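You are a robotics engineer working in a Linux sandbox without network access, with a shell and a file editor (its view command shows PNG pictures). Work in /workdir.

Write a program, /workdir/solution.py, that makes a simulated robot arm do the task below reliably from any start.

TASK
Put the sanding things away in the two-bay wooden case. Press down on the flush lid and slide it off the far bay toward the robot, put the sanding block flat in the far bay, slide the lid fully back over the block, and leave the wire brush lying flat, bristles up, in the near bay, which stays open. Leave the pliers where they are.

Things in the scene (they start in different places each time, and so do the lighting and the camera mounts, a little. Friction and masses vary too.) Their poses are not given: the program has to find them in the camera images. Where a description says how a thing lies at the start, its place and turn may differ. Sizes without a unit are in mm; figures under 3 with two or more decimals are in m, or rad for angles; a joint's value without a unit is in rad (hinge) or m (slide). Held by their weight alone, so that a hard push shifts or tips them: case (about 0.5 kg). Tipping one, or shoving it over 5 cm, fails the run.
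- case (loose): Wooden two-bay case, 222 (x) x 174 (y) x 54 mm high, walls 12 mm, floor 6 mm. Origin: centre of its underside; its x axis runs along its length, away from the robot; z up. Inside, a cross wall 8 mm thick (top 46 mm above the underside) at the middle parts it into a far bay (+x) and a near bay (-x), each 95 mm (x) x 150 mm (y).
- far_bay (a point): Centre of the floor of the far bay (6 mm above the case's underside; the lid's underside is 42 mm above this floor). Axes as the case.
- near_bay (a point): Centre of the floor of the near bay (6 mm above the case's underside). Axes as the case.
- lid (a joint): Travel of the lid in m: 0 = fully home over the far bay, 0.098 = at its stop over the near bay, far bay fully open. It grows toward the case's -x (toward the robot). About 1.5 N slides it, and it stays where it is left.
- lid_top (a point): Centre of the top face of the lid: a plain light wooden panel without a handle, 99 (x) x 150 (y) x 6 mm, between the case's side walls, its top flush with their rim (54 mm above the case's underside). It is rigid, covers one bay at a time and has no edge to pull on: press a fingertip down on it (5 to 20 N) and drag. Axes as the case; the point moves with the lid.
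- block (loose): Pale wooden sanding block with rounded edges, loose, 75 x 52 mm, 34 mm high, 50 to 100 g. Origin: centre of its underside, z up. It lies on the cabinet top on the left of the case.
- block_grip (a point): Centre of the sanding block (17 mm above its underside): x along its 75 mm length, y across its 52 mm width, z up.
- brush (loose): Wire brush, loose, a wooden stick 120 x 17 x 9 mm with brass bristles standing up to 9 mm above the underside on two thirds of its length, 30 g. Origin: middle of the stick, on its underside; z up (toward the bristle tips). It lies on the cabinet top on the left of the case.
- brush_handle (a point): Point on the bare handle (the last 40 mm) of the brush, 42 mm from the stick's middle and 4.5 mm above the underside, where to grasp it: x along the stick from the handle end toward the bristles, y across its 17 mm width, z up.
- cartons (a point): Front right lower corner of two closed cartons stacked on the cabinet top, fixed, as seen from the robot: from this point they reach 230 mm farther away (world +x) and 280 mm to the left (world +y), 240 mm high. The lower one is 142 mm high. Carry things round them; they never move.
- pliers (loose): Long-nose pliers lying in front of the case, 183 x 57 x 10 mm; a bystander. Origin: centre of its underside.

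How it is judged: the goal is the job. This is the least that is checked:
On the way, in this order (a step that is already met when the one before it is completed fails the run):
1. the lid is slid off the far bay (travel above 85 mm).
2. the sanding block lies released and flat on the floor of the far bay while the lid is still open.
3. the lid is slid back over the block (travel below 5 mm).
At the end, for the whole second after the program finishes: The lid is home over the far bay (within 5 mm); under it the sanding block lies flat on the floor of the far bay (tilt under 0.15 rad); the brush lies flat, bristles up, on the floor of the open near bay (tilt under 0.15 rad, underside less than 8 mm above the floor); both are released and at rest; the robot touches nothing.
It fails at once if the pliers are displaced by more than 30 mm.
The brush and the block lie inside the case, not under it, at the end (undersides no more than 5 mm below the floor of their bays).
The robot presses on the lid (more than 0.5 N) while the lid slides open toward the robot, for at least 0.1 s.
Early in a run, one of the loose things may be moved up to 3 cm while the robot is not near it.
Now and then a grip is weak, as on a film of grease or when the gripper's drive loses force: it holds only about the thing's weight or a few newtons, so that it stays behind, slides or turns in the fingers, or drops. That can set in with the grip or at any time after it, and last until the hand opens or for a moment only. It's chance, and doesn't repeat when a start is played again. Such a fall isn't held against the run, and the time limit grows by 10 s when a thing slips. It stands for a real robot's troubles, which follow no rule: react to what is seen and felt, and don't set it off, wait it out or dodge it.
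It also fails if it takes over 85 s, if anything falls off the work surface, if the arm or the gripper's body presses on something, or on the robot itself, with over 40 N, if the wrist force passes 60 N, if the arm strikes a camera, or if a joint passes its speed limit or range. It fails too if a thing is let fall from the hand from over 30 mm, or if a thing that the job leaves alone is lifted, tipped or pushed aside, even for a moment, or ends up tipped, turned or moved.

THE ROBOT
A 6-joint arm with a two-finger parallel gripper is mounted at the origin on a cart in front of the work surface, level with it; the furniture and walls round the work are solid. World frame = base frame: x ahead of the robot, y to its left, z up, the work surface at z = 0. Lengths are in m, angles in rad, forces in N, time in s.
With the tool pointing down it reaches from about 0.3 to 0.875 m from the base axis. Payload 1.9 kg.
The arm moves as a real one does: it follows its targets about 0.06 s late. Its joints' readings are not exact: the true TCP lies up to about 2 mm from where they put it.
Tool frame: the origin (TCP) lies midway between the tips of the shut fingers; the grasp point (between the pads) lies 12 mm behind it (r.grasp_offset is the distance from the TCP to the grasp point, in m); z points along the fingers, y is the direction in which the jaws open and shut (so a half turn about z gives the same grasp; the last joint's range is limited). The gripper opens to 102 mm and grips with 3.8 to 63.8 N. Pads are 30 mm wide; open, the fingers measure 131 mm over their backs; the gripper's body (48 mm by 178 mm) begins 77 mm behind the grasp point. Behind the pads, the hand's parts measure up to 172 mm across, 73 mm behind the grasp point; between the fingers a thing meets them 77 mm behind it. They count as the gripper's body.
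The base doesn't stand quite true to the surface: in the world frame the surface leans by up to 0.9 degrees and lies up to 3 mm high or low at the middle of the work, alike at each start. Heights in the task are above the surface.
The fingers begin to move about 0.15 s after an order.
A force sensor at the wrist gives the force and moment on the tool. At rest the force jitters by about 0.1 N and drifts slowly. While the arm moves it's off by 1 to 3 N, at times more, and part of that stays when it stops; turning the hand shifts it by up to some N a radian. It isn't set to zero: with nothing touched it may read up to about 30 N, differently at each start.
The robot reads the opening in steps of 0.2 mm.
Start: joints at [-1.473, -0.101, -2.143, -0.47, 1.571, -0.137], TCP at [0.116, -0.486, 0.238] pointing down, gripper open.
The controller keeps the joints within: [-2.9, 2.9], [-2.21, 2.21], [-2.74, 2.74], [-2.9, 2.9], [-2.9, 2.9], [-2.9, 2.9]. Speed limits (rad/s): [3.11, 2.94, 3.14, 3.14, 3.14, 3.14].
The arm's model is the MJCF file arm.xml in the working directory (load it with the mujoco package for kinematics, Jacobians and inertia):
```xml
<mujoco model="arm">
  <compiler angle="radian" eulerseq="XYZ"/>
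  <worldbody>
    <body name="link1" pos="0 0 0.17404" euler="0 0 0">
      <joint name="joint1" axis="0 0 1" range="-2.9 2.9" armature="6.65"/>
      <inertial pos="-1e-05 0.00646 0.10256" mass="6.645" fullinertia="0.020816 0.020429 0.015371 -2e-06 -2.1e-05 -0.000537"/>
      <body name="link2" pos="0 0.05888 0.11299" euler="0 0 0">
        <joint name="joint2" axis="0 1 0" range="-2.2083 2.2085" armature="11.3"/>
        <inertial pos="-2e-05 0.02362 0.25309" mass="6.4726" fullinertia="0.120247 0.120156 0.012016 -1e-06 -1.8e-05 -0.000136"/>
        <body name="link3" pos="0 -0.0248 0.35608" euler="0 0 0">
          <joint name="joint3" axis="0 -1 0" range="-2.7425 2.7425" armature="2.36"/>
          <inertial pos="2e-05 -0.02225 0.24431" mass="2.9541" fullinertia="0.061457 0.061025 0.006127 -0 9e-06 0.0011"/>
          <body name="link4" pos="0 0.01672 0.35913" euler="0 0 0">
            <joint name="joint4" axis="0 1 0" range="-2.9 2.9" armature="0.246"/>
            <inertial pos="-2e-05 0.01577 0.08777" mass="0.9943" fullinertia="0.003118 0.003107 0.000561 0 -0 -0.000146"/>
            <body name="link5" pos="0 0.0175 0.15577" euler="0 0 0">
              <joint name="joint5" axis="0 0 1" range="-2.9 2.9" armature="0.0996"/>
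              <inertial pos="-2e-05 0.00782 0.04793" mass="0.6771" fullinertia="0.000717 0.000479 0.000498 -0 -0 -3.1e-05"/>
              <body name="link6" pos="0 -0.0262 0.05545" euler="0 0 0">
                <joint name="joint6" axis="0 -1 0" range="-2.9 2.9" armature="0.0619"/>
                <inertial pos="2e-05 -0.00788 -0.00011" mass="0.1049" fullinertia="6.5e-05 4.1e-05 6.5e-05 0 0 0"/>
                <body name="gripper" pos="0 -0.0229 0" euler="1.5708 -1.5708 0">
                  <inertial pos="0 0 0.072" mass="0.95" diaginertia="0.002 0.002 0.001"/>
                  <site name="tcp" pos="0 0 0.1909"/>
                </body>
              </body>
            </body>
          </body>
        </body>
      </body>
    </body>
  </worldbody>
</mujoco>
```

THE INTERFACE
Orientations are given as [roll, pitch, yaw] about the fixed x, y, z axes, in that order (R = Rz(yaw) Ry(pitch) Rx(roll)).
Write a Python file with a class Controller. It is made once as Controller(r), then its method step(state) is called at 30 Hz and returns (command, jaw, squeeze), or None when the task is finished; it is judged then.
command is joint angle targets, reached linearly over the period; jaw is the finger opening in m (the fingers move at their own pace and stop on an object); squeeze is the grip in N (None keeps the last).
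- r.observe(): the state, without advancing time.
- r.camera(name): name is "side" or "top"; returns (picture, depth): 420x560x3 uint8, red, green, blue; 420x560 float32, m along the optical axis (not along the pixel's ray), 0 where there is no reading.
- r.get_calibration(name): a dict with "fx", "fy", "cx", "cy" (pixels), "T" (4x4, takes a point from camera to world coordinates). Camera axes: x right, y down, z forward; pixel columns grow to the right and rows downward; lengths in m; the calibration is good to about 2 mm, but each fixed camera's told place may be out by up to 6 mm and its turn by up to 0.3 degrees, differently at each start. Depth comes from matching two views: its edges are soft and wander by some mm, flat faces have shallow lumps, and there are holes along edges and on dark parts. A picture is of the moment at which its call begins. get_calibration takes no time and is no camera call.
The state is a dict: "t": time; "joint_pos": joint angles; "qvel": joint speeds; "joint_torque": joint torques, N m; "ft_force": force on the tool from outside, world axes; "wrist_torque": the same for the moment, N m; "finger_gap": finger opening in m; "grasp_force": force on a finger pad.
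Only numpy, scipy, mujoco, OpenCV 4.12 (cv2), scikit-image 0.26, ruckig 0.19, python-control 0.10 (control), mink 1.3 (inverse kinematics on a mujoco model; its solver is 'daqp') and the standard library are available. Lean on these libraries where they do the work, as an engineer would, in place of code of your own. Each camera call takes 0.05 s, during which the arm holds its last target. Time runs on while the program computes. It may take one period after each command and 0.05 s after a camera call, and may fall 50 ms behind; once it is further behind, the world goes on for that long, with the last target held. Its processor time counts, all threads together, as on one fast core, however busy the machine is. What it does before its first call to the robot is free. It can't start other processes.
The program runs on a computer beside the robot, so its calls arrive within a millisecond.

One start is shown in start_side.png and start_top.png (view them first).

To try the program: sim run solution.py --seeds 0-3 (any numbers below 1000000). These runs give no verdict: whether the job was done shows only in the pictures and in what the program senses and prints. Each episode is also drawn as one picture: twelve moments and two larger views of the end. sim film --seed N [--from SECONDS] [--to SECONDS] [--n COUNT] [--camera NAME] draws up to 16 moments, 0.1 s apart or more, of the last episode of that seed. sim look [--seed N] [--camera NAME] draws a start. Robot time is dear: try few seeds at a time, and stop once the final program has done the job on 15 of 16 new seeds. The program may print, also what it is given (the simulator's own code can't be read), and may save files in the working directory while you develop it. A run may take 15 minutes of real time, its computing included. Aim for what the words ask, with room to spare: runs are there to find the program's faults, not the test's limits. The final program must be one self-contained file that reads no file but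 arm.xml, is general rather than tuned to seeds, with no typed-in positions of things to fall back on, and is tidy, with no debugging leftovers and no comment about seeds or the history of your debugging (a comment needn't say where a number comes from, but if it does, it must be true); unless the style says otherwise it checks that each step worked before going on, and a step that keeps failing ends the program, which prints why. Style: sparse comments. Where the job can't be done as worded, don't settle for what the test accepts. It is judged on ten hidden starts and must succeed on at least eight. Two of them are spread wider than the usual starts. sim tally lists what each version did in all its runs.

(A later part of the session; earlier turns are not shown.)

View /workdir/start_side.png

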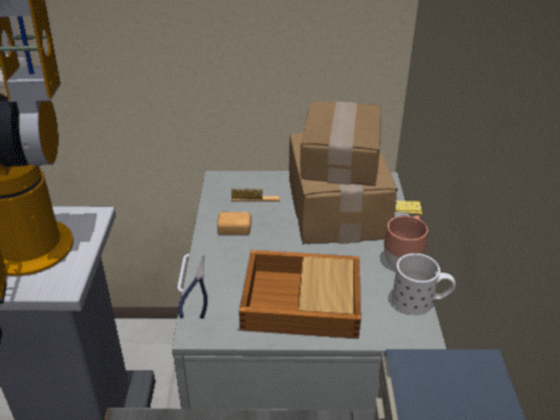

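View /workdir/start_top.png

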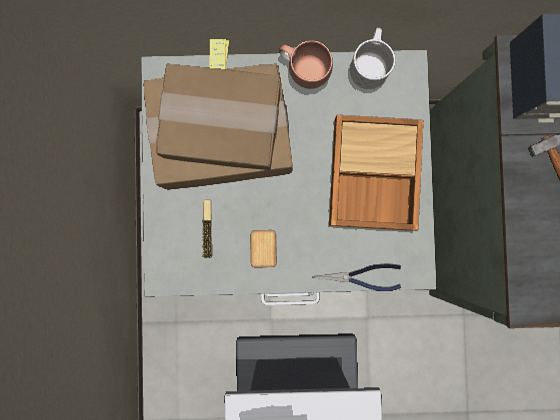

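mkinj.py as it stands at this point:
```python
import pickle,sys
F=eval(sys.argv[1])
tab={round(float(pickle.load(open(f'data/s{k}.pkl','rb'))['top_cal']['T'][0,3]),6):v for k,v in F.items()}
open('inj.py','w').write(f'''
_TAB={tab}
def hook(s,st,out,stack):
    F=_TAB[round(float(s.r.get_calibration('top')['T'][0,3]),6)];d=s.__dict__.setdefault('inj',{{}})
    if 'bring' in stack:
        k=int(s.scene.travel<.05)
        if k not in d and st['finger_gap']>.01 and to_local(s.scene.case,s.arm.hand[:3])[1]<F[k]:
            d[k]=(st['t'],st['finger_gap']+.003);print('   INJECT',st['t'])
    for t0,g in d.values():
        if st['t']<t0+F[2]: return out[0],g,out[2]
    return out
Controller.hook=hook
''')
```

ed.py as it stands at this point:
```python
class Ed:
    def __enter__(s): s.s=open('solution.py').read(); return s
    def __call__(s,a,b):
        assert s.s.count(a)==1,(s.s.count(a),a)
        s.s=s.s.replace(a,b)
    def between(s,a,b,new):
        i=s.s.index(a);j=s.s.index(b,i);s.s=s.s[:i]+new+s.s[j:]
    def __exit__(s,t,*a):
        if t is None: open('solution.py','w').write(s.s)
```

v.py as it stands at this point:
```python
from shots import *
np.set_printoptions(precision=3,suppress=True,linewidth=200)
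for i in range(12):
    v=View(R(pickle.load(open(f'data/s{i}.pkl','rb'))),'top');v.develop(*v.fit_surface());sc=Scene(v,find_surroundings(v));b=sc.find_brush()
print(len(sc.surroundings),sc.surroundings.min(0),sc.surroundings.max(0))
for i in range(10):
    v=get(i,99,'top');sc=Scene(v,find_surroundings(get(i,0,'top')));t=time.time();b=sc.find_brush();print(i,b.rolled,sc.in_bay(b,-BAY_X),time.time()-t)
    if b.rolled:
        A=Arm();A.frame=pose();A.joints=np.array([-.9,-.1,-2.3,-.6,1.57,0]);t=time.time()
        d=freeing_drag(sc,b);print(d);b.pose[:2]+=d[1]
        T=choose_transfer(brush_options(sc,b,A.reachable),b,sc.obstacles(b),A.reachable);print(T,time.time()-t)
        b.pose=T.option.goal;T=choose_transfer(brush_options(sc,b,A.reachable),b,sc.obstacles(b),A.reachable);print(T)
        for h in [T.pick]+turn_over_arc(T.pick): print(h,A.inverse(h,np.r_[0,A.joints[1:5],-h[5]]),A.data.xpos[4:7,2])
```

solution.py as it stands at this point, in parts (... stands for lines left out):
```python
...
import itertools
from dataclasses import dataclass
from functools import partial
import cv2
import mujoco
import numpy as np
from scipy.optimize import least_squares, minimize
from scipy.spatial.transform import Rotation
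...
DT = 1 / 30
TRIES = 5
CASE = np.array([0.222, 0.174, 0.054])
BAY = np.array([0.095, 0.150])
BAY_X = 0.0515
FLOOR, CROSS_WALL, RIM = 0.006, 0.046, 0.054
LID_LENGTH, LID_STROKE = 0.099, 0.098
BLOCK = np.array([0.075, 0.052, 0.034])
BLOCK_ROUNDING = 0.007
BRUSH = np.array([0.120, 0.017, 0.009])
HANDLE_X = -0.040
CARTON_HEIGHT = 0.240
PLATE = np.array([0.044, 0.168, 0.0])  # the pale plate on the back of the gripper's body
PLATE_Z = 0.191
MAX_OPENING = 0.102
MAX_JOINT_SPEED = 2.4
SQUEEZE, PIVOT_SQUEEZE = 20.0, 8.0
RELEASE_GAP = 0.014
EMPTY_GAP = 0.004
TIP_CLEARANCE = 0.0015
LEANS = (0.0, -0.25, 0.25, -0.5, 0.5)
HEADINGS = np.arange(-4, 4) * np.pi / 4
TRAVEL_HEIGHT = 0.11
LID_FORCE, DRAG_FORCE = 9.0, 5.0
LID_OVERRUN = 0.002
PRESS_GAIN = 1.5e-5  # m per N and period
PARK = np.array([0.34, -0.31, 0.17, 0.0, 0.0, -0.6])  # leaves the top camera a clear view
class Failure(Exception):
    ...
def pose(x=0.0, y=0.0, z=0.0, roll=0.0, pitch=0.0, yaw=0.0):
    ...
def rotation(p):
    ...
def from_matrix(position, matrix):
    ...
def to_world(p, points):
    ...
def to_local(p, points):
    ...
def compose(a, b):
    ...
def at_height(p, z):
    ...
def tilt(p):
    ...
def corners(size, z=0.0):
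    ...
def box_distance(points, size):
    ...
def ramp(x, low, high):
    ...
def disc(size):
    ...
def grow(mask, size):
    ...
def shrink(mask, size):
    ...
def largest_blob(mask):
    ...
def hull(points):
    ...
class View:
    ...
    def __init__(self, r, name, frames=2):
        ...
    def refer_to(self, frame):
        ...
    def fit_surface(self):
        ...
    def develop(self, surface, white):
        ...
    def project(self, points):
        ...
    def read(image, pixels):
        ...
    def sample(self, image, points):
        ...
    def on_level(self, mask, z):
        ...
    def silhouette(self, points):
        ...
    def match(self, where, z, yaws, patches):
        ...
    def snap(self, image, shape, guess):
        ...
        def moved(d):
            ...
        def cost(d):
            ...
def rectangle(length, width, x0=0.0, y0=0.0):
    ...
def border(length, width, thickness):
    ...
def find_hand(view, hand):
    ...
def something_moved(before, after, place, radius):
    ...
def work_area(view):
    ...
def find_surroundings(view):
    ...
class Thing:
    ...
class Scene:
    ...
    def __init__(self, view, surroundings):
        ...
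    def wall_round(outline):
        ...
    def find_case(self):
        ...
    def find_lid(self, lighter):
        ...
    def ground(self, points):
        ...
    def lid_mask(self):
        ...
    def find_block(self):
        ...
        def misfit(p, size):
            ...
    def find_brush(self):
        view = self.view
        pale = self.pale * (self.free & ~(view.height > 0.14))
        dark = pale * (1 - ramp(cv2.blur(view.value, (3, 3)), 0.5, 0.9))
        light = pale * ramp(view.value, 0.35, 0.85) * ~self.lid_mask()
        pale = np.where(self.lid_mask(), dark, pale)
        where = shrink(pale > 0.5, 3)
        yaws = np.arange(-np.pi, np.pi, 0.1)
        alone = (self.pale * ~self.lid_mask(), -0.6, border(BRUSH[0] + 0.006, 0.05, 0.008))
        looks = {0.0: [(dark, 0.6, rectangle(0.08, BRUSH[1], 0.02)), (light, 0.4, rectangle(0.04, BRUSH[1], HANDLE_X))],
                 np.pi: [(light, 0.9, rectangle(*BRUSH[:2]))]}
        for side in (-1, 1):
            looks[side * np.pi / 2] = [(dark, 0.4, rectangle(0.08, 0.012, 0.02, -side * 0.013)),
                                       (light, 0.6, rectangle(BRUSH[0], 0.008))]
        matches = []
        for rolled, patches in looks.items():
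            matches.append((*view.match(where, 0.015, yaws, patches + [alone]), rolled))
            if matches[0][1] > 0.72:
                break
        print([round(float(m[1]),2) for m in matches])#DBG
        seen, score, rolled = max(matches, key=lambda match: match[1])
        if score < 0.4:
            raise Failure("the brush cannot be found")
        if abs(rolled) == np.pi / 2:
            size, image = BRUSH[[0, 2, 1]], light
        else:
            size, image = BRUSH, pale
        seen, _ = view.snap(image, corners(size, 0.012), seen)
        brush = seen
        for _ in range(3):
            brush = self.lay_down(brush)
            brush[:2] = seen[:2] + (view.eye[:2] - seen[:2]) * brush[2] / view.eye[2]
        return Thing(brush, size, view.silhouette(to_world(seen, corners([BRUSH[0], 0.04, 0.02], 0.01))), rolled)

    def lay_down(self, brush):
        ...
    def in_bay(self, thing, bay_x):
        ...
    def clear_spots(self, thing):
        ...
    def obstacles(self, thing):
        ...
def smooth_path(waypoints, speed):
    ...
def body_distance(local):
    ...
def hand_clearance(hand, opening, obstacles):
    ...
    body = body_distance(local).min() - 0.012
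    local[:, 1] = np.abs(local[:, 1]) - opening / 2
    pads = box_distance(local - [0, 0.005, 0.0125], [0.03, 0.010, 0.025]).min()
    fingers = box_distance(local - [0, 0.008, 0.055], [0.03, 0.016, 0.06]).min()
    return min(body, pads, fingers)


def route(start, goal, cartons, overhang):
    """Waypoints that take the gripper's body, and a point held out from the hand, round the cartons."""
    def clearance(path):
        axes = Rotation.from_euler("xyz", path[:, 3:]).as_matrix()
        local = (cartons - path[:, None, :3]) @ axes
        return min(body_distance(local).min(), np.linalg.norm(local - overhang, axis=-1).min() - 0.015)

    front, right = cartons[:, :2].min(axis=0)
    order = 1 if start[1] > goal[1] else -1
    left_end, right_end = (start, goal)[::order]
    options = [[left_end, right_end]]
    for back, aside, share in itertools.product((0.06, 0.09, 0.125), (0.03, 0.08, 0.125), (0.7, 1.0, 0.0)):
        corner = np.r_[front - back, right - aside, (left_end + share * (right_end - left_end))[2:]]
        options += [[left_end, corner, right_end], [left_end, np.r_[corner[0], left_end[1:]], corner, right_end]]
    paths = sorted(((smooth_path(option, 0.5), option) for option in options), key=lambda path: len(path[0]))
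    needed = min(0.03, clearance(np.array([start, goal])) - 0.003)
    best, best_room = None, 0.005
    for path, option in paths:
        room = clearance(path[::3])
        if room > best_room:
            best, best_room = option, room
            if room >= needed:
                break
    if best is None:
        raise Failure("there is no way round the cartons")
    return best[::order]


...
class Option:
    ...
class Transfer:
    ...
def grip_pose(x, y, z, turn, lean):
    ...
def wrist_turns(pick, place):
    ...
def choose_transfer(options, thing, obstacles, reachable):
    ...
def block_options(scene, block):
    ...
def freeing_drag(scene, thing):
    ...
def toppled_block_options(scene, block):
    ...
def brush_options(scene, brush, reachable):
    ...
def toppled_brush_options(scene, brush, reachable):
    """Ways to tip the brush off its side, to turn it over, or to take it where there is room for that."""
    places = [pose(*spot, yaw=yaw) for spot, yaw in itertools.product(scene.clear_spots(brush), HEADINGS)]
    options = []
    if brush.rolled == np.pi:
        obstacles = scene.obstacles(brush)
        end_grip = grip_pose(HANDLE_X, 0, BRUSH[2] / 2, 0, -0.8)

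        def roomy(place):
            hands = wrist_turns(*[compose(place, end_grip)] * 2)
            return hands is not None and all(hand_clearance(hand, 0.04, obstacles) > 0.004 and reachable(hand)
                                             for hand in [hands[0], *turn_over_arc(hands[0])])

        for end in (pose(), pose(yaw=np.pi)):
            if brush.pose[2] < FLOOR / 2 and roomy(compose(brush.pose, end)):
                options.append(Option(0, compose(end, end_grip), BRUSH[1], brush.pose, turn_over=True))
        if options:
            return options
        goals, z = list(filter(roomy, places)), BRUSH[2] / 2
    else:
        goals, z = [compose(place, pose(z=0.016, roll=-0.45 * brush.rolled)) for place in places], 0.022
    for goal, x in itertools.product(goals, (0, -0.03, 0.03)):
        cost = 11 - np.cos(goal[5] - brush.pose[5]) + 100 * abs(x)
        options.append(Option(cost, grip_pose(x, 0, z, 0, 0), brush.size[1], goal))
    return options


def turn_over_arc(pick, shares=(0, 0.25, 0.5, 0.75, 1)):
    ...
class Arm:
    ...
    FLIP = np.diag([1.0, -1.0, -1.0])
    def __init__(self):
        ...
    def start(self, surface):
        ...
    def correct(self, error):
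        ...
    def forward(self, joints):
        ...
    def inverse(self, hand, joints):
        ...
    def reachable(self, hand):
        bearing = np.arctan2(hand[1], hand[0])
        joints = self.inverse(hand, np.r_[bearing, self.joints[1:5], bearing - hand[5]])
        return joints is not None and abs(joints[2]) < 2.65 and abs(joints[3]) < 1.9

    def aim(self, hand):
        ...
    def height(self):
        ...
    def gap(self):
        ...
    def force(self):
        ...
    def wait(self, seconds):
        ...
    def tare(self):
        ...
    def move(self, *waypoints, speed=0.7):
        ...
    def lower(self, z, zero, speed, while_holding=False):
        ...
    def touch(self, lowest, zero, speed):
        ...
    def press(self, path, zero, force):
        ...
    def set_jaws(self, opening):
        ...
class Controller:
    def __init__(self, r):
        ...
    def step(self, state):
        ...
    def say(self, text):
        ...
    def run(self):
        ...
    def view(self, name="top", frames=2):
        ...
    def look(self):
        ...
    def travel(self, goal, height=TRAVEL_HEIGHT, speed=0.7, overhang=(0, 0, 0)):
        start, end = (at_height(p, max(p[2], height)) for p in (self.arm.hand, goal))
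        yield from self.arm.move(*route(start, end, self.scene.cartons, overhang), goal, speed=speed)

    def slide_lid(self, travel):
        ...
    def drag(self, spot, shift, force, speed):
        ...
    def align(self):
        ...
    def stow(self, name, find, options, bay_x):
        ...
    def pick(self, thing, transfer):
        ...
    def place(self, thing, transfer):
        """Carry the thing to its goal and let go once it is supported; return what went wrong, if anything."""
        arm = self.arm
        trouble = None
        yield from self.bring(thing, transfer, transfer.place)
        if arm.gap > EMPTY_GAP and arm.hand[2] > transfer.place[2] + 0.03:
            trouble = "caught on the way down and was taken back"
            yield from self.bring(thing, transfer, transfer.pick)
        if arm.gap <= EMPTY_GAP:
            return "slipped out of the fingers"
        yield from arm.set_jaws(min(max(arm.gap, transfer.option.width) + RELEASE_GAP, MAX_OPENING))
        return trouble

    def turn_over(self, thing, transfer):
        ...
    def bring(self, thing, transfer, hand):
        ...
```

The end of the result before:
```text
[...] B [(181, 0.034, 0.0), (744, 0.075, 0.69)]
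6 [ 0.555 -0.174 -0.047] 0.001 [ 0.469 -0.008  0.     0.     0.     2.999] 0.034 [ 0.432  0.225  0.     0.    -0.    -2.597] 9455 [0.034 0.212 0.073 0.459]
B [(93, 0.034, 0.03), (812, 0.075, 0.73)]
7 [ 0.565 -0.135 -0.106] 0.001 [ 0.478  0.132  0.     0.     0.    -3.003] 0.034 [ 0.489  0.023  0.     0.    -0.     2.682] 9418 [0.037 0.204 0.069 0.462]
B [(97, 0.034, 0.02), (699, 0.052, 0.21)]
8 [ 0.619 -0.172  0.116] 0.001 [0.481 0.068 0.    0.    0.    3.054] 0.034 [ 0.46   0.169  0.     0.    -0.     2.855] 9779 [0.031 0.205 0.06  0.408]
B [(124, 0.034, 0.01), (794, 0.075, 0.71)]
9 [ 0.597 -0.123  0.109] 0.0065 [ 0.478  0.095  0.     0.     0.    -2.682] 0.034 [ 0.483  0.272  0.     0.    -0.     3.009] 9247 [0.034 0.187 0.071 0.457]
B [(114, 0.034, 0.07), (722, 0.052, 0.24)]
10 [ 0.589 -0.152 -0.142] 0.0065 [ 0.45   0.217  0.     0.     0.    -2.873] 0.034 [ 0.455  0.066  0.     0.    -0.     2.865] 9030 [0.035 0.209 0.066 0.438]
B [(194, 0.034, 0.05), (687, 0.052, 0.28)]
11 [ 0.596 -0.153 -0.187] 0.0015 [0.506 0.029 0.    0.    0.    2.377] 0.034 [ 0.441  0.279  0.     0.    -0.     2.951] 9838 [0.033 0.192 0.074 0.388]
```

```bash
cd /workdir; python mkinj.py "{8:(.02,.02,.4)}"; bash mk.sh 8 inj.py; cat > inj2.py <<'E'
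_bo=block_options;_ro=brush_options;_n={}
def block_options(sc,b):
    if 'b' not in _n: _n['b']=1;return toppled_block_options(sc,b)
    return _bo(sc,b)
def brush_options(sc,b,reachable):
    if b.rolled: _n['r']=1
    if 'r' not in _n: b.rolled=np.pi
    return _ro(sc,b,reachable)
E
bash mk.sh 10 inj2.py
```

```text
seed 8: stopped at 85.00 s: out of time (85.0 s, 9.4 s of it while the program computed)
  peaks (forces smoothed over 0.04 s; joint_speed as a share of its limit): {'wrist_N': 22.32, 'joint_speed': 0.73}
  printed:
      7.4 s  camera offset [-0.3 -3.6] mm
      8.6 s  the lid is at 98.0 mm
    B [(94, 0.034, 0.02), (690, 0.075, 0.68)]
       case [ 0.6178 -0.1722  0.1129] rel [-0.1434  0.2572  0.    ] 2.954
       thing [0.4975 0.073  0.     0.     0.     3.0668] 0.034 0.0 (array([0.    , 0.    , 0.0055, 0.    , 0.    , 0.    ]), 0.079)
       INJECT 14.1667
     15.1 s  the block slipped out of the fingers
    B [(129, 0.052, 0.07), (494, 0.075, 0.39)]
       case [ 0.6178 -0.1723  0.112 ] rel [ 0.0112 -0.0351  0.006 ] -3.01
     16.3 s  the block has toppled and must be righted
       thing [ 0.6841 -0.2001  0.006   0.      0.     -2.8981] 0.052 1.5707963267948966 (array([0.    , 0.    , 0.0285, 0.    , 0.    , 0.    ]), 0.045)
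     22.0 s  the block was not gripped squarely
    B [(131, 0.034, 0.02), (735, 0.052, 0.22)]
       case [ 0.6181 -0.1723  0.1121] rel [ 0.0113 -0.0375  0.006 ] -3.047
     23.5 s  the block lies flat in its bay
     30.2 s  the lid is at -0.0 mm
    [0.88]
       case [ 0.6205 -0.1738  0.1136] rel [-0.0689  0.3587  0.    ] 2.739
       thing [ 0.4602  0.1689  0.      0.     -0.      2.8522] 0.009 0.0 (array([-0.04  ,  0.    ,  0.0015,  0.    ,  0.    ,  0.    ]), 0.044)
       INJECT 37.7917
     38.5 s  the brush slipped out of the fingers
    [0.41, 0.67, 0.62, 0.67]
       case [ 0.6204 -0.1738  0.1128] rel [ 0.0135 -0.0045  0.006 ] 1.622
     40.0 s  the brush has toppled and must be righted
       thing [ 0.5832 -0.1825  0.006   0.     -0.      1.7344] 0.017 1.5707963267948966 (array([0.    , 0.    , 0.0105, 0.    , 0.    , 0.    ]), 0.02)
    [0.38, 0.79, 0.59, 0.59]
       case [ 0.6205 -0.1737  0.1134] rel [-0.07    0.4032  0.    ] 0.667
     55.9 s  the brush has toppled and must be righted
       thing [ 0.4542  0.2132  0.      0.     -0.      0.7801] 0.009 3.141592653589793 (array([0.    , 0.    , 0.0015, 0.    , 0.    , 0.    ]), 0.044)
    [0.37, 0.83, 0.6, 0.6]
       case [ 0.6204 -0.1737  0.1137] rel [-0.0806  0.3646  0.    ] 1.443
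     69.5 s  the brush has toppled and must be righted
       thing [ 0.4478  0.1735  0.      0.     -0.      1.5569] 0.009 3.141592653589793 (array([-0.0368,  0.    ,  0.0123,  0.    , -0.8   ,  0.    ]), 0.044)
seed 8 drawn, picture: /workdir/pics/film_24_8.png
1 run
seed 10: ran (20.92 s, 1.42 s of it while the program computed)
  peaks (forces smoothed over 0.04 s; joint_speed as a share of its limit): {'wrist_N': 9.86, 'joint_speed': 0.75}
  printed:
      7.0 s  camera offset [0.4 0.7] mm
      8.2 s  the lid is at 98.5 mm
    B [(112, 0.034, 0.1), (717, 0.052, 0.24)]
       case [ 0.5877 -0.1515 -0.1451] rel [-0.2417  0.3443  0.    ] -2.73
       thing [ 0.4494  0.2166  0.      0.      0.     -2.8754] 0.034 0.0 (array([ 0.    ,  0.0081,  0.0121,  0.    , -0.7854,  1.5708]), 0.102)
     19.6 s  giving up: a pose is out of the arm's reach
    data/r1799218742566802929.pkl dz 0.003258304724991056
seed 10 drawn, picture: /workdir/pics/film_25_10.png
1 run
```

```bash
cd /workdir; sim film --seed 8 --from 77 --to 85 --n 16; python - <<'E'
import pickle,numpy as np
np.set_printoptions(precision=3,suppress=True,linewidth=200)
l=pickle.load(open('data/e10.pkl','rb'))[0]
for s in l[-290::12]+l[-1:]: print(round(s['t'],1),s['hand'],s['joint_pos'],round(s['finger_gap'],3),s['stack'][2:])
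E
```

View /workdir/pics/film_24_8.png

View /workdir/pics/film_25_10.png

```text
picture: /workdir/pics/part_1_8.png
9.9 [ 0.348 -0.272  0.166 -0.     0.057 -0.423] [-0.863 -0.095 -2.37  -0.683  1.566 -0.336] 0.033 ['pick', 'travel', 'move', 'aim']
10.3 [ 0.395 -0.053  0.14  -0.     0.389  0.607] [-0.355 -0.121 -2.339 -0.423  1.384 -0.655] 0.102 ['pick', 'travel', 'move', 'aim']
10.7 [ 0.443  0.169  0.115 -0.     0.725  1.649] [ 0.448  0.211 -2.15  -0.413  0.997 -0.938] 0.102 ['pick', 'travel', 'move', 'aim']
11.1 [ 0.451  0.209  0.11  -0.     0.785  1.837] [ 0.623  0.34  -2.118 -0.551  0.841 -1.088] 0.102 ['pick', 'tare', 'wait']
11.6 [ 0.451  0.209  0.106 -0.     0.785  1.837] [ 0.617  0.337 -2.117 -0.556  0.841 -1.089] 0.102 ['pick', 'lower', 'aim']
12.0 [ 0.451  0.209  0.055 -0.     0.785  1.837] [ 0.617  0.448 -2.129 -0.678  0.841 -1.089] 0.102 ['pick', 'lower', 'aim']
12.4 [ 0.451  0.209  0.018 -0.     0.785  1.837] [ 0.617  0.595 -2.128 -0.816  0.841 -1.089] 0.102 ['pick', 'lower', 'aim']
12.8 [ 0.451  0.209  0.012 -0.     0.785  1.837] [ 0.618  0.61  -2.124 -0.837  0.84  -1.09 ] 0.102 ['pick', 'move', 'aim']
13.2 [ 0.451  0.209  0.012 -0.     0.785  1.837] [ 0.618  0.616 -2.124 -0.839  0.841 -1.09 ] 0.074 ['pick', 'set_jaws', 'wait']
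13.6 [ 0.451  0.209  0.076 -0.     0.785  1.837] [ 0.619  0.496 -2.131 -0.722  0.841 -1.09 ] 0.074 ['place', 'bring', 'travel', 'move', 'aim']
14.0 [ 0.451  0.187  0.1   -0.     0.678  1.819] [ 0.589  0.34  -2.164 -0.656  0.884 -1.142] 0.074 ['place', 'bring', 'travel', 'move', 'aim']
14.4 [0.449 0.097 0.1   0.    0.236 1.744] [ 0.297  0.206 -2.387 -0.987  1.22  -1.466] 0.074 ['place', 'bring', 'travel', 'move', 'aim']
14.8 [ 0.447  0.007  0.1    0.    -0.206  1.669] [-0.178  0.093 -2.463 -0.952  1.696 -1.859] 0.074 ['place', 'bring', 'travel', 'move', 'aim']
15.2 [ 0.446  0.035  0.1    0.    -0.439  1.63 ] [-0.33   0.087 -2.424 -0.8    1.913 -1.989] 0.074 ['place', 'bring', 'travel', 'move', 'aim']
15.6 [ 0.444  0.168  0.1    0.    -0.767  1.574] [-0.174  0.214 -2.483 -0.972  2.276 -1.816] 0.074 ['place', 'bring', 'travel', 'move', 'aim']
16.0 [ 0.444  0.176  0.1    0.    -0.785  1.571] [-0.143  0.269 -2.494 -1.059  2.345 -1.771] 0.074 ['place', 'bring', 'tare']
16.4 [ 0.444  0.176  0.092  0.    -0.785  1.571] [-0.143  0.286 -2.494 -1.078  2.345 -1.771] 0.074 ['place', 'bring', 'lower', 'aim']
16.8 [ 0.444  0.176  0.057  0.    -0.785  1.571] [-0.143  0.424 -2.49  -1.207  2.345 -1.771] 0.074 ['place', 'bring', 'lower', 'aim']
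17.2 [ 0.444  0.176  0.027  0.    -0.785  1.571] [-0.143  0.583 -2.471 -1.344  2.345 -1.771] 0.074 ['place', 'bring', 'lower', 'aim']
17.6 [ 0.444  0.176  0.022  0.    -0.785  1.571] [-0.143  0.617 -2.464 -1.375  2.345 -1.771] 0.074 ['place', 'bring', 'touch', 'aim']
18.0 [ 0.444  0.176  0.018  0.    -0.785  1.571] [-0.143  0.635 -2.46  -1.389  2.345 -1.771] 0.074 ['place', 'bring', 'touch', 'aim']
18.4 [ 0.444  0.176  0.019  0.    -0.785  1.571] [-0.143  0.637 -2.459 -1.391  2.345 -1.771] 0.089 ['place', 'set_jaws', 'wait']
18.8 [ 0.444  0.176  0.049  0.    -0.785  1.571] [-0.143  0.591 -2.47  -1.343  2.345 -1.771] 0.089 ['look', 'travel', 'move', 'aim']
19.2 [ 0.444  0.149  0.115  0.    -0.724  1.401] [-0.152  0.219 -2.519 -1.095  2.33  -1.709] 0.089 ['look', 'travel', 'move', 'aim']
19.6 [ 0.445  0.053  0.131  0.    -0.506  0.799] [-0.259  0.24  -2.7   -1.595  2.081 -1.133] 0.089 ['look', 'travel', 'move', 'aim']
19.6 [ 0.445  0.053  0.131  0.    -0.506  0.799] [-0.264  0.235 -2.706 -1.607  2.054 -1.088] 0.089 []
```

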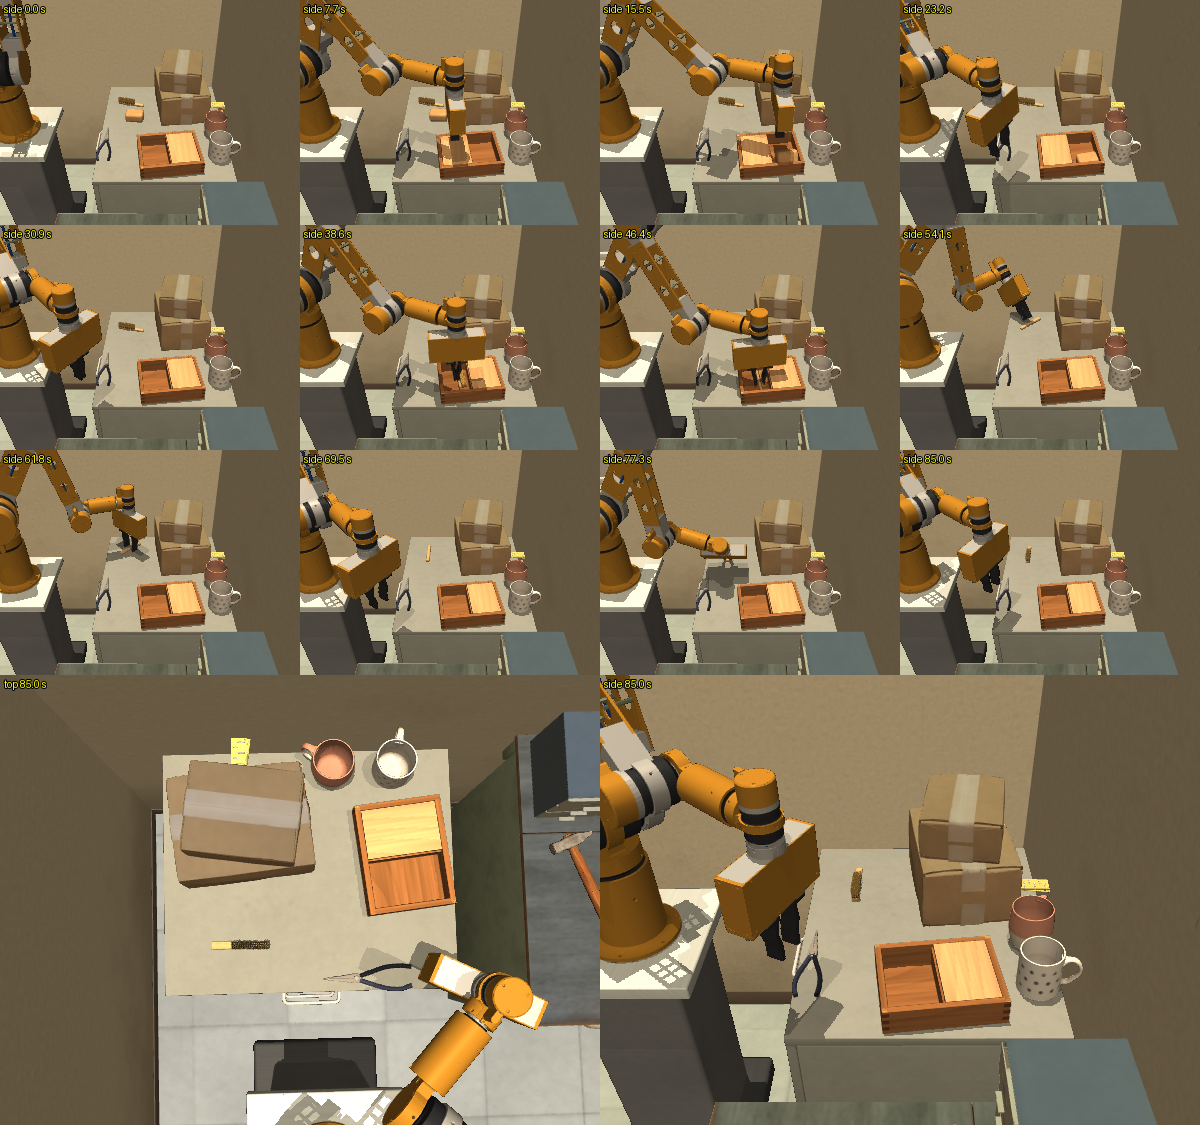

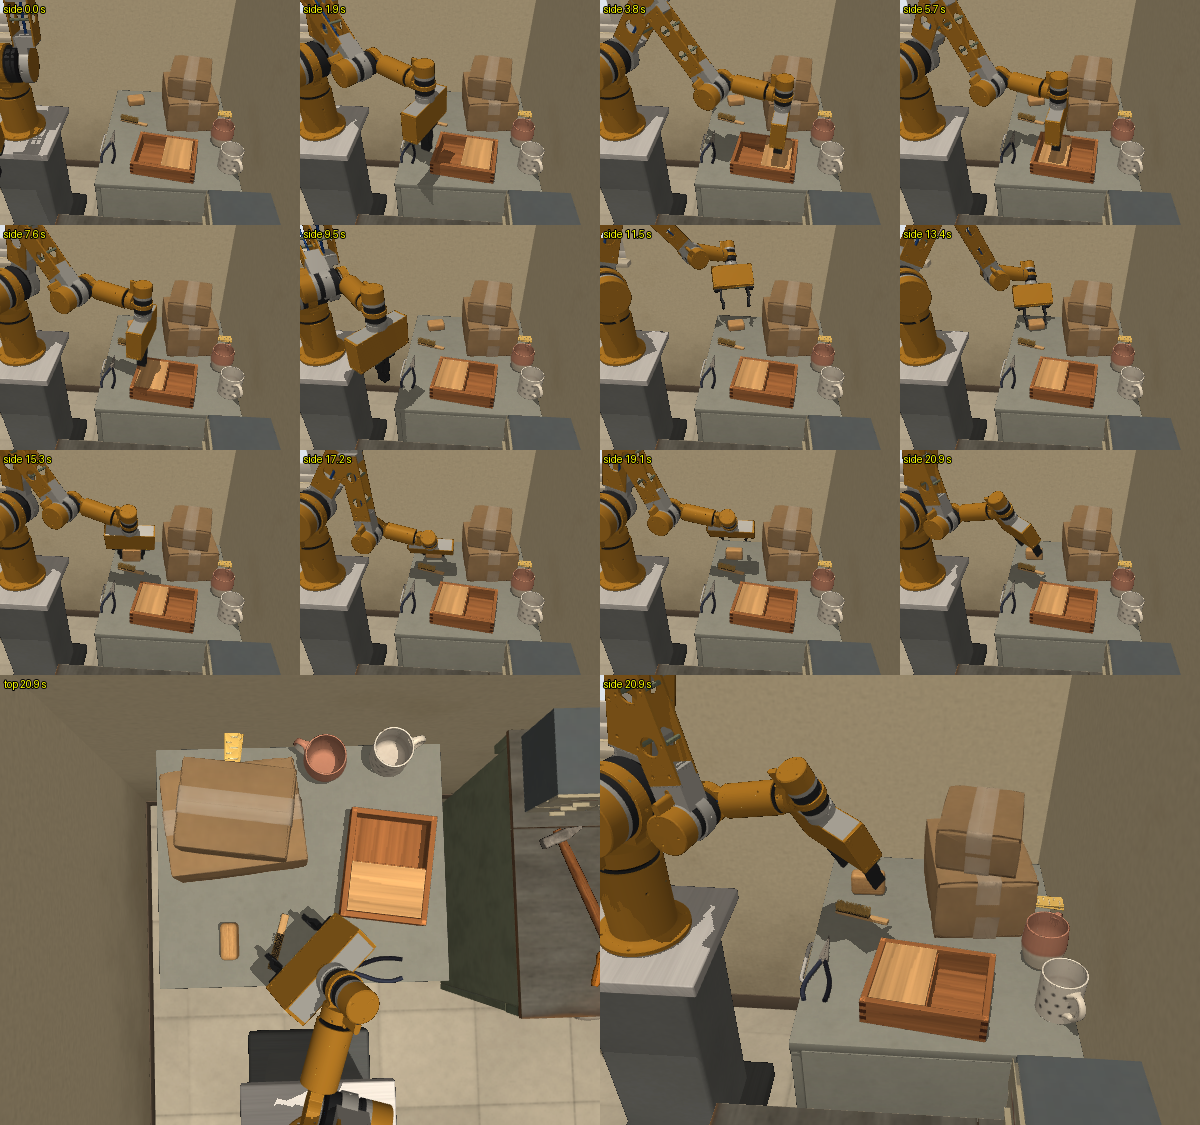

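```bash
cd /workdir; sim film --seed 8 --from 17.2 --to 42.8 --n 2 --camera top; sim film --seed 8 --from 20.5 --to 23.5 --n 6 --camera side
```

View /workdir/pics/part_2_8.png

View /workdir/pics/part_3_8.png

```text
picture: /workdir/pics/part_2_8.png
picture: /workdir/pics/part_3_8.png
```

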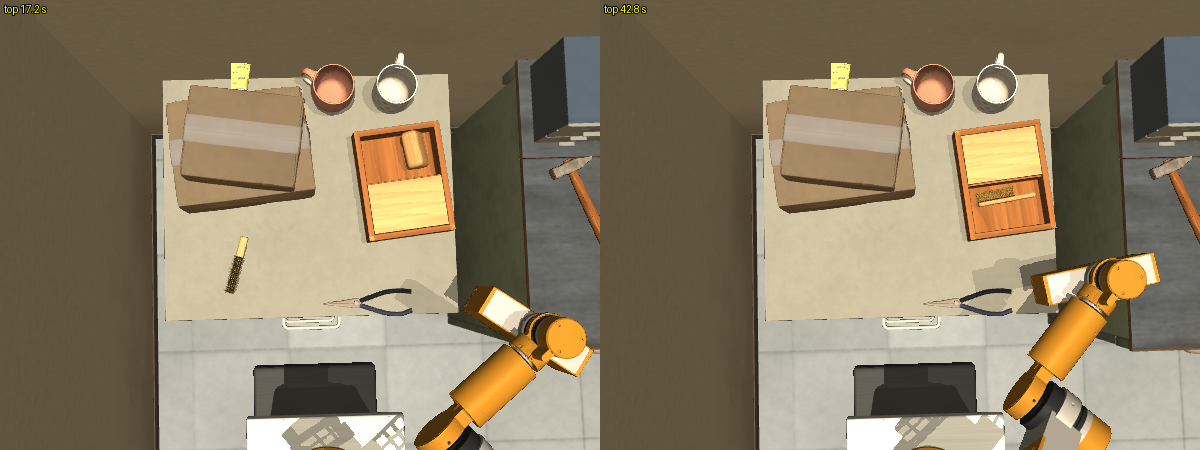

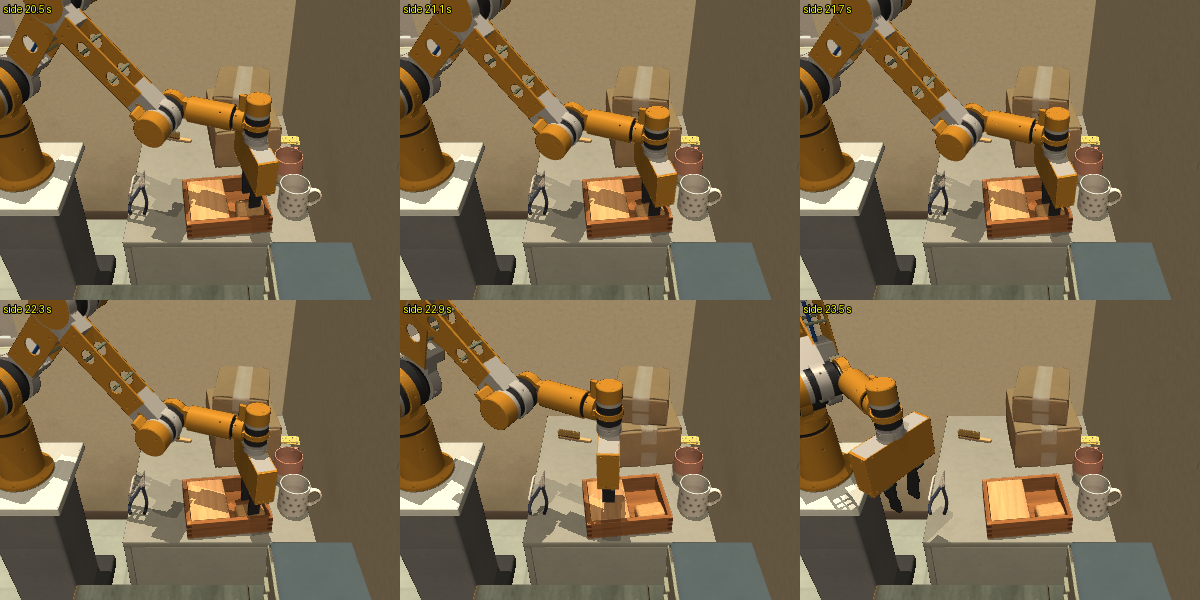

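```bash
cd /workdir; python - <<'E'
from ed import Ed
with Ed() as e:
    e("def route(start, goal, cartons, overhang):","def route(start, goal, cartons, overhang, reachable):")
    e.between("    options = [[left_end, right_end]]","    paths = sorted",'''    detours = [[]]
    for back in (0.06, 0.09, 0.125):
        backed_off = pose(front - back, *left_end[1:3], yaw=left_end[5])
        detours.append([backed_off])
        for aside, share in itertools.product((0.03, 0.08, 0.125), (0.7, 1.0, 0.0)):
            between = left_end + share * (right_end - left_end)
            corner = pose(front - back, right - aside, between[2], yaw=between[5])
            detours += [[corner], [backed_off, corner]]
    detours.append([pose(*end[:3], yaw=end[5]) for end in (left_end, right_end)])
    options = [[left_end, *detour, right_end] for detour in detours]
''')
    e("if room > best_room:","if room > best_room and all(map(reachable, path[3:-3:6])):")
    e("min(0.03, clearance","min(0.025, clearance")
    e("        yield from self.arm.move(*route(start, end, self.scene.cartons, overhang), goal, speed=speed)","        waypoints = route(start, end, self.scene.cartons, overhang, self.arm.reachable)\n        yield from self.arm.move(*waypoints, goal, speed=speed)")
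    e("abs(joints[2]) < 2.65","abs(joints[2]) < 2.67")
    e("pose(z=0.016, roll=-0.45 * brush.rolled)) for place in places], 0.022","pose(z=0.003, roll=-0.45 * brush.rolled)) for place in places], 0.0225")
    e("        yield from arm.set_jaws(min(max(arm.gap, transfer.option.width) + RELEASE_GAP, MAX_OPENING))\n","""        if abs(arm.hand[3]) > 0.5:  # one finger is underneath: slide it out
            yield from arm.set_jaws(arm.gap + 0.003)
            yield from arm.move(np.r_[to_world(arm.hand, np.array([0, 0, 0.025])), arm.hand[3:]], speed=0.05)
        yield from arm.set_jaws(min(max(arm.gap, transfer.option.width) + RELEASE_GAP, MAX_OPENING))
""")
    e("""        dark = pale * (1 - ramp(cv2.blur(view.value, (3, 3)), 0.5, 0.9))
""","""        shade = np.log(view.rgb.max(axis=-1) + 1)
        speckle = ramp(cv2.medianBlur(cv2.blur(np.abs(shade - cv2.medianBlur(shade, 3)), (3, 3)), 5), 0.04, 0.1)
        dark = pale * np.maximum(speckle, 1 - ramp(cv2.blur(view.value, (3, 3)), 0.5, 0.8))
""")
    e("np.pi: [(light, 0.9, rectangle(*BRUSH[:2]))]}","np.pi: [(light, 0.9, rectangle(*BRUSH[:2])), (dark, -0.6, rectangle(BRUSH[0], 0.03))]}")
    e("""                break
        print(""","""                break
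            if len(matches) == 2:
                where = view.silhouette(to_world(max(matches, key=lambda match: match[1])[0], corners(BRUSH)))
        print(""")
    e("matches[0][1] > 0.72","matches[0][1] > 0.75")
E
sed -i "s/        if out is None:/        if out is None or st['t']>79:/" mk.sh
python v.py | grep '^\[0\.[0-9]*[],]' | tr '\n' ' '; python mkinj.py "{8:(-9,.02,.4),3:(-9,.03,.4),11:(.16,.1,.4)}"; bash mk.sh 8,3,11 inj.py;  bash mk.sh 10 inj2.py
```

```text
[0.86] [0.88] [0.89] [0.86] [0.88] [0.86] [0.83] [0.88] [0.91] [0.88] [0.87] [0.9] [0.9] [0.91] [0.87] [0.89] [0.83] [0.91] [0.85] [0.9] [0.37, 0.74, 0.59, 0.59] [0.9] seed 8: ran (80.38 s, 6.45 s of it while the program computed)
  peaks (forces smoothed over 0.04 s; joint_speed as a share of its limit): {'wrist_N': 21.98, 'joint_speed': 0.64}
  printed:
      7.3 s  camera offset [-0.4 -3.6] mm
      8.6 s  the lid is at 98.0 mm
    B [(89, 0.034, 0.02), (646, 0.075, 0.69)]
       case [ 0.6179 -0.1722  0.1119] rel [-0.1436  0.2571  0.    ] 2.964
       thing [0.4977 0.073  0.     0.     0.     3.0761] 0.034 0.0 (array([0.    , 0.    , 0.0055, 0.    , 0.    , 0.    ]), 0.079)
    B [(175, 0.034, 0.11), (682, 0.052, 0.25)]
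       case [ 0.6178 -0.1721  0.1112] rel [ 0.     -0.0016  0.006 ] -3.144
     19.0 s  the block lies flat in its bay
     25.7 s  the lid is at -0.0 mm
    [0.9]
       case [ 0.6204 -0.1738  0.1128] rel [-0.0693  0.3587  0.    ] 2.743
       thing [ 0.46    0.1691  0.      0.     -0.      2.8554] 0.009 0.0 (array([-0.04  ,  0.    ,  0.0015,  0.    ,  0.    ,  0.    ]), 0.044)
       INJECT 33.375
     34.0 s  the brush slipped out of the fingers
    [0.36, 0.73, 0.6, 0.6]
       case [ 0.6204 -0.1738  0.1128] rel [ 0.022 -0.001  0.006] -1.531
     35.5 s  the brush has toppled and must be righted
       thing [ 0.5912 -0.1781  0.006   0.     -0.     -1.4179] 0.009 3.141592653589793 None
     35.5 s  dragging the brush clear to make room for the fingers
    [0.37, 0.75, 0.6, 0.6]
       case [ 0.6204 -0.1737  0.1132] rel [-0.     -0.0003  0.006 ] -1.533
     42.9 s  the brush has toppled and must be righted
       thing [ 0.5692 -0.1799  0.006   0.     -0.     -1.4201] 0.009 3.141592653589793 (array([0.    , 0.    , 0.0015, 0.    , 0.    , 0.    ]), 0.044)
    [0.4, 0.82, 0.6, 0.6]
       case [ 0.6205 -0.1739  0.1136] rel [-0.0859  0.1742  0.    ] 1.452
     55.3 s  the brush has toppled and must be righted
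       thing [ 0.4642 -0.0163  0.      0.     -0.      1.5655] 0.009 3.141592653589793 (array([ 0.0368, -0.    ,  0.0123,  0.    , -0.8   ,  3.1416]), 0.044)
    [0.85]
       case [ 0.6205 -0.1738  0.1133] rel [-0.0835  0.1864  0.    ] -1.69
       thing [ 0.4653 -0.0039  0.      0.     -0.     -1.5765] 0.009 0.0 (array([-0.04  ,  0.    ,  0.0015,  0.    ,  0.    ,  0.    ]), 0.044)
    data/r1799219118830138795.pkl dz 0.0024232206599815445
seed 3: ran (65.88 s, 4.22 s of it while the program computed)
  peaks (forces smoothed over 0.04 s; joint_speed as a share of its limit): {'wrist_N': 36.63, 'joint_speed': 0.64}
  printed:
      7.5 s  camera offset [ 1.  -4.8] mm
      8.6 s  the lid is at 98.0 mm
    B [(115, 0.034, 0.08), (770, 0.052, 0.24)]
       case [ 0.6409 -0.1798  0.0334] rel [-0.2324  0.393   0.    ] 2.955
       thing [0.447  0.2069 0.     0.     0.     2.9886] 0.034 0.0 (array([0.    , 0.    , 0.0055, 0.    , 0.    , 0.    ]), 0.079)
    B [(120, 0.034, 0.05), (695, 0.052, 0.28)]
       case [ 0.641  -0.1798  0.0334] rel [-0.0001 -0.0021  0.006 ] -3.159
     19.7 s  the block lies flat in its bay
     26.5 s  the lid is at -0.0 mm
    [0.89]
       case [ 0.6439 -0.1813  0.0332] rel [-0.1093  0.3181  0.    ] 3.037
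       thing [ 0.4727  0.1313  0.      0.     -0.      3.0703] 0.009 0.0 (array([-0.04  ,  0.    ,  0.0015,  0.    ,  0.    ,  0.    ]), 0.044)
       INJECT 33.9167
     34.6 s  the brush slipped out of the fingers
    [0.7, 0.47, 0.88, 0.71]
       case [ 0.6439 -0.1812  0.033 ] rel [-0.0052  0.0001  0.006 ] 1.525
     36.2 s  the brush has toppled and must be righted
       thing [ 0.5873 -0.183   0.006   0.     -0.      1.5581] 0.017 -1.5707963267948966 (array([0.   , 0.   , 0.011, 0.   , 0.   , 0.   ]), 0.027)
    [0.85]
       case [ 0.644  -0.1812  0.0334] rel [-0.1259  0.2612  0.    ] 0.757
       thing [ 0.458   0.0739  0.      0.     -0.      0.7902] 0.009 0.0 (array([-0.04  ,  0.    ,  0.0015,  0.    ,  0.    ,  0.    ]), 0.044)
    [0.88]
       case [ 0.6439 -0.1812  0.0334] rel [ 0.0004 -0.0008  0.006 ] 1.565
     63.7 s  the brush lies flat in its bay
     63.7 s  the lid is at -0.0 mm
     63.7 s  done
    data/r1799219095972351809.pkl dz -0.0020833290842099204
seed 11: ran (55.51 s, 2.89 s of it while the program computed)
  peaks (forces smoothed over 0.04 s; joint_speed as a share of its limit): {'wrist_N': 17.08, 'joint_speed': 0.64}
  printed:
      7.0 s  camera offset [-5.9 -2.2] mm
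      8.2 s  the lid is at 98.5 mm
    B [(124, 0.034, 0.0), (675, 0.075, 0.71)]
       case [ 0.5951 -0.1523 -0.1893] rel [-0.1631  0.1416  0.    ] 2.569
       thing [0.5122 0.0078 0.     0.     0.     2.3797] 0.034 0.0 (array([0.    , 0.    , 0.0055, 0.    , 0.    , 1.5708]), 0.093)
       INJECT 11.9417
     13.9 s  the block slipped out of the fingers
    B [(122, 0.034, 0.02), (672, 0.075, 0.71)]
       case [ 0.595  -0.1523 -0.1889] rel [-0.1636  0.1418  0.    ] 2.562
       thing [0.5115 0.0081 0.     0.     0.     2.3733] 0.034 0.0 (array([0.    , 0.    , 0.0055, 0.    , 0.    , 1.5708]), 0.102)
    B [(111, 0.034, 0.03), (666, 0.052, 0.18)]
       case [ 0.5951 -0.1523 -0.1892] rel [ 0.0008 -0.0014  0.006 ] 1.582
     24.9 s  the block lies flat in its bay
     31.7 s  the lid is at 0.5 mm
    [0.89]
       case [ 0.5983 -0.1541 -0.1908] rel [-0.186   0.3957  0.    ] 3.142
       thing [ 0.4402  0.2795  0.      0.     -0.      2.9509] 0.009 0.0 (array([-0.04  ,  0.    ,  0.0015,  0.    ,  0.    ,  0.    ]), 0.044)
       INJECT 39.2833
     40.3 s  the brush slipped out of the fingers
    [0.85]
       case [ 0.5984 -0.1541 -0.1906] rel [-0.0951  0.095   0.    ] 2.041
       thing [ 0.4724 -0.033   0.      0.     -0.      1.8499] 0.009 0.0 (array([0.    , 0.    , 0.0015, 0.    , 0.    , 0.    ]), 0.044)
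    [0.9]
       case [ 0.5983 -0.154  -0.1901] rel [0.0002 0.0001 0.006 ] 1.554
     53.4 s  the brush lies flat in its bay
     53.4 s  the lid is at 0.5 mm
     53.4 s  done
    data/r1799219098183059867.pkl dz 0.005020025747670694
seed 3 drawn, picture: /workdir/pics/film_28_3.png
seed 8 drawn, picture: /workdir/pics/film_28_8.png
seed 11 drawn, picture: /workdir/pics/film_28_11.png
3 run
seed 10: ran (81.78 s, 5.99 s of it while the program computed)
  peaks (forces smoothed over 0.04 s; joint_speed as a share of its limit): {'wrist_N': 19.28, 'joint_speed': 0.76}
  printed:
      7.1 s  camera offset [0.4 0.7] mm
      8.3 s  the lid is at 98.0 mm
    B [(124, 0.034, 0.04), (729, 0.075, 0.73)]
       case [ 0.5877 -0.1515 -0.1443] rel [-0.2409  0.3443  0.    ] -2.722
       thing [ 0.4498  0.2165  0.      0.      0.     -2.8658] 0.034 0.0 (array([ 0.    ,  0.0081,  0.0121,  0.    , -0.7854,  1.5708]), 0.102)
    B [(81, 0.052, 0.07), (455, 0.075, 0.39)]
       case [ 0.5877 -0.1516 -0.145 ] rel [-0.2389  0.304   0.    ] 3.277
     20.7 s  the block has toppled and must be righted
       thing [0.4462 0.1763 0.     0.     0.     3.1316] 0.052 1.5707963267948966 (array([ 0.    ,  0.0081,  0.0179,  0.    , -0.7854,  1.5708]), 0.102)
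    B [(115, 0.034, 0.05), (586, 0.052, 0.28)]
       case [ 0.5877 -0.1516 -0.1447] rel [-0.2632  0.2841  0.    ] 3.216
       thing [0.4192 0.1601 0.     0.     0.     3.0717] 0.034 0.0 (array([0.    , 0.    , 0.0055, 0.    , 0.    , 0.    ]), 0.079)
    B [(127, 0.034, 0.01), (777, 0.075, 0.65)]
       case [ 0.5876 -0.1515 -0.1437] rel [-0.0008 -0.0009  0.006 ] 3.16
     44.4 s  the block lies flat in its bay
     51.0 s  the lid is at -0.0 mm
    [0.88]
       case [ 0.5906 -0.1533 -0.1461] rel [-0.1295  0.2048  0.    ] 3.01
       thing [ 0.4414  0.0757  0.      0.     -0.      2.8639] 0.009 3.141592653589793 (array([0.    , 0.    , 0.0015, 0.    , 0.    , 0.    ]), 0.044)
    [0.82]
       case [ 0.5906 -0.1534 -0.1458] rel [-0.1102  0.1611  0.    ] -1.425
       thing [ 0.454   0.0296  0.      0.     -0.     -1.5707] 0.009 3.141592653589793 (array([-0.0368,  0.    ,  0.0123,  0.    , -0.8   ,  0.    ]), 0.044)
    [0.38, 0.83, 0.6, 0.6]
       case [ 0.5906 -0.1534 -0.1471] rel [-0.1113  0.1739  0.    ] 1.695
     78.8 s  the brush has toppled and must be righted
       thing [ 0.455   0.0425  0.      0.     -0.      1.5481] 0.009 3.141592653589793 (array([ 0.0368, -0.    ,  0.0123,  0.    , -0.8   ,  3.1416]), 0.044)
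    data/r1799219202067604263.pkl dz 0.0032717130580527587
seed 10 drawn, picture: /workdir/pics/film_29_10.png
1 run
```

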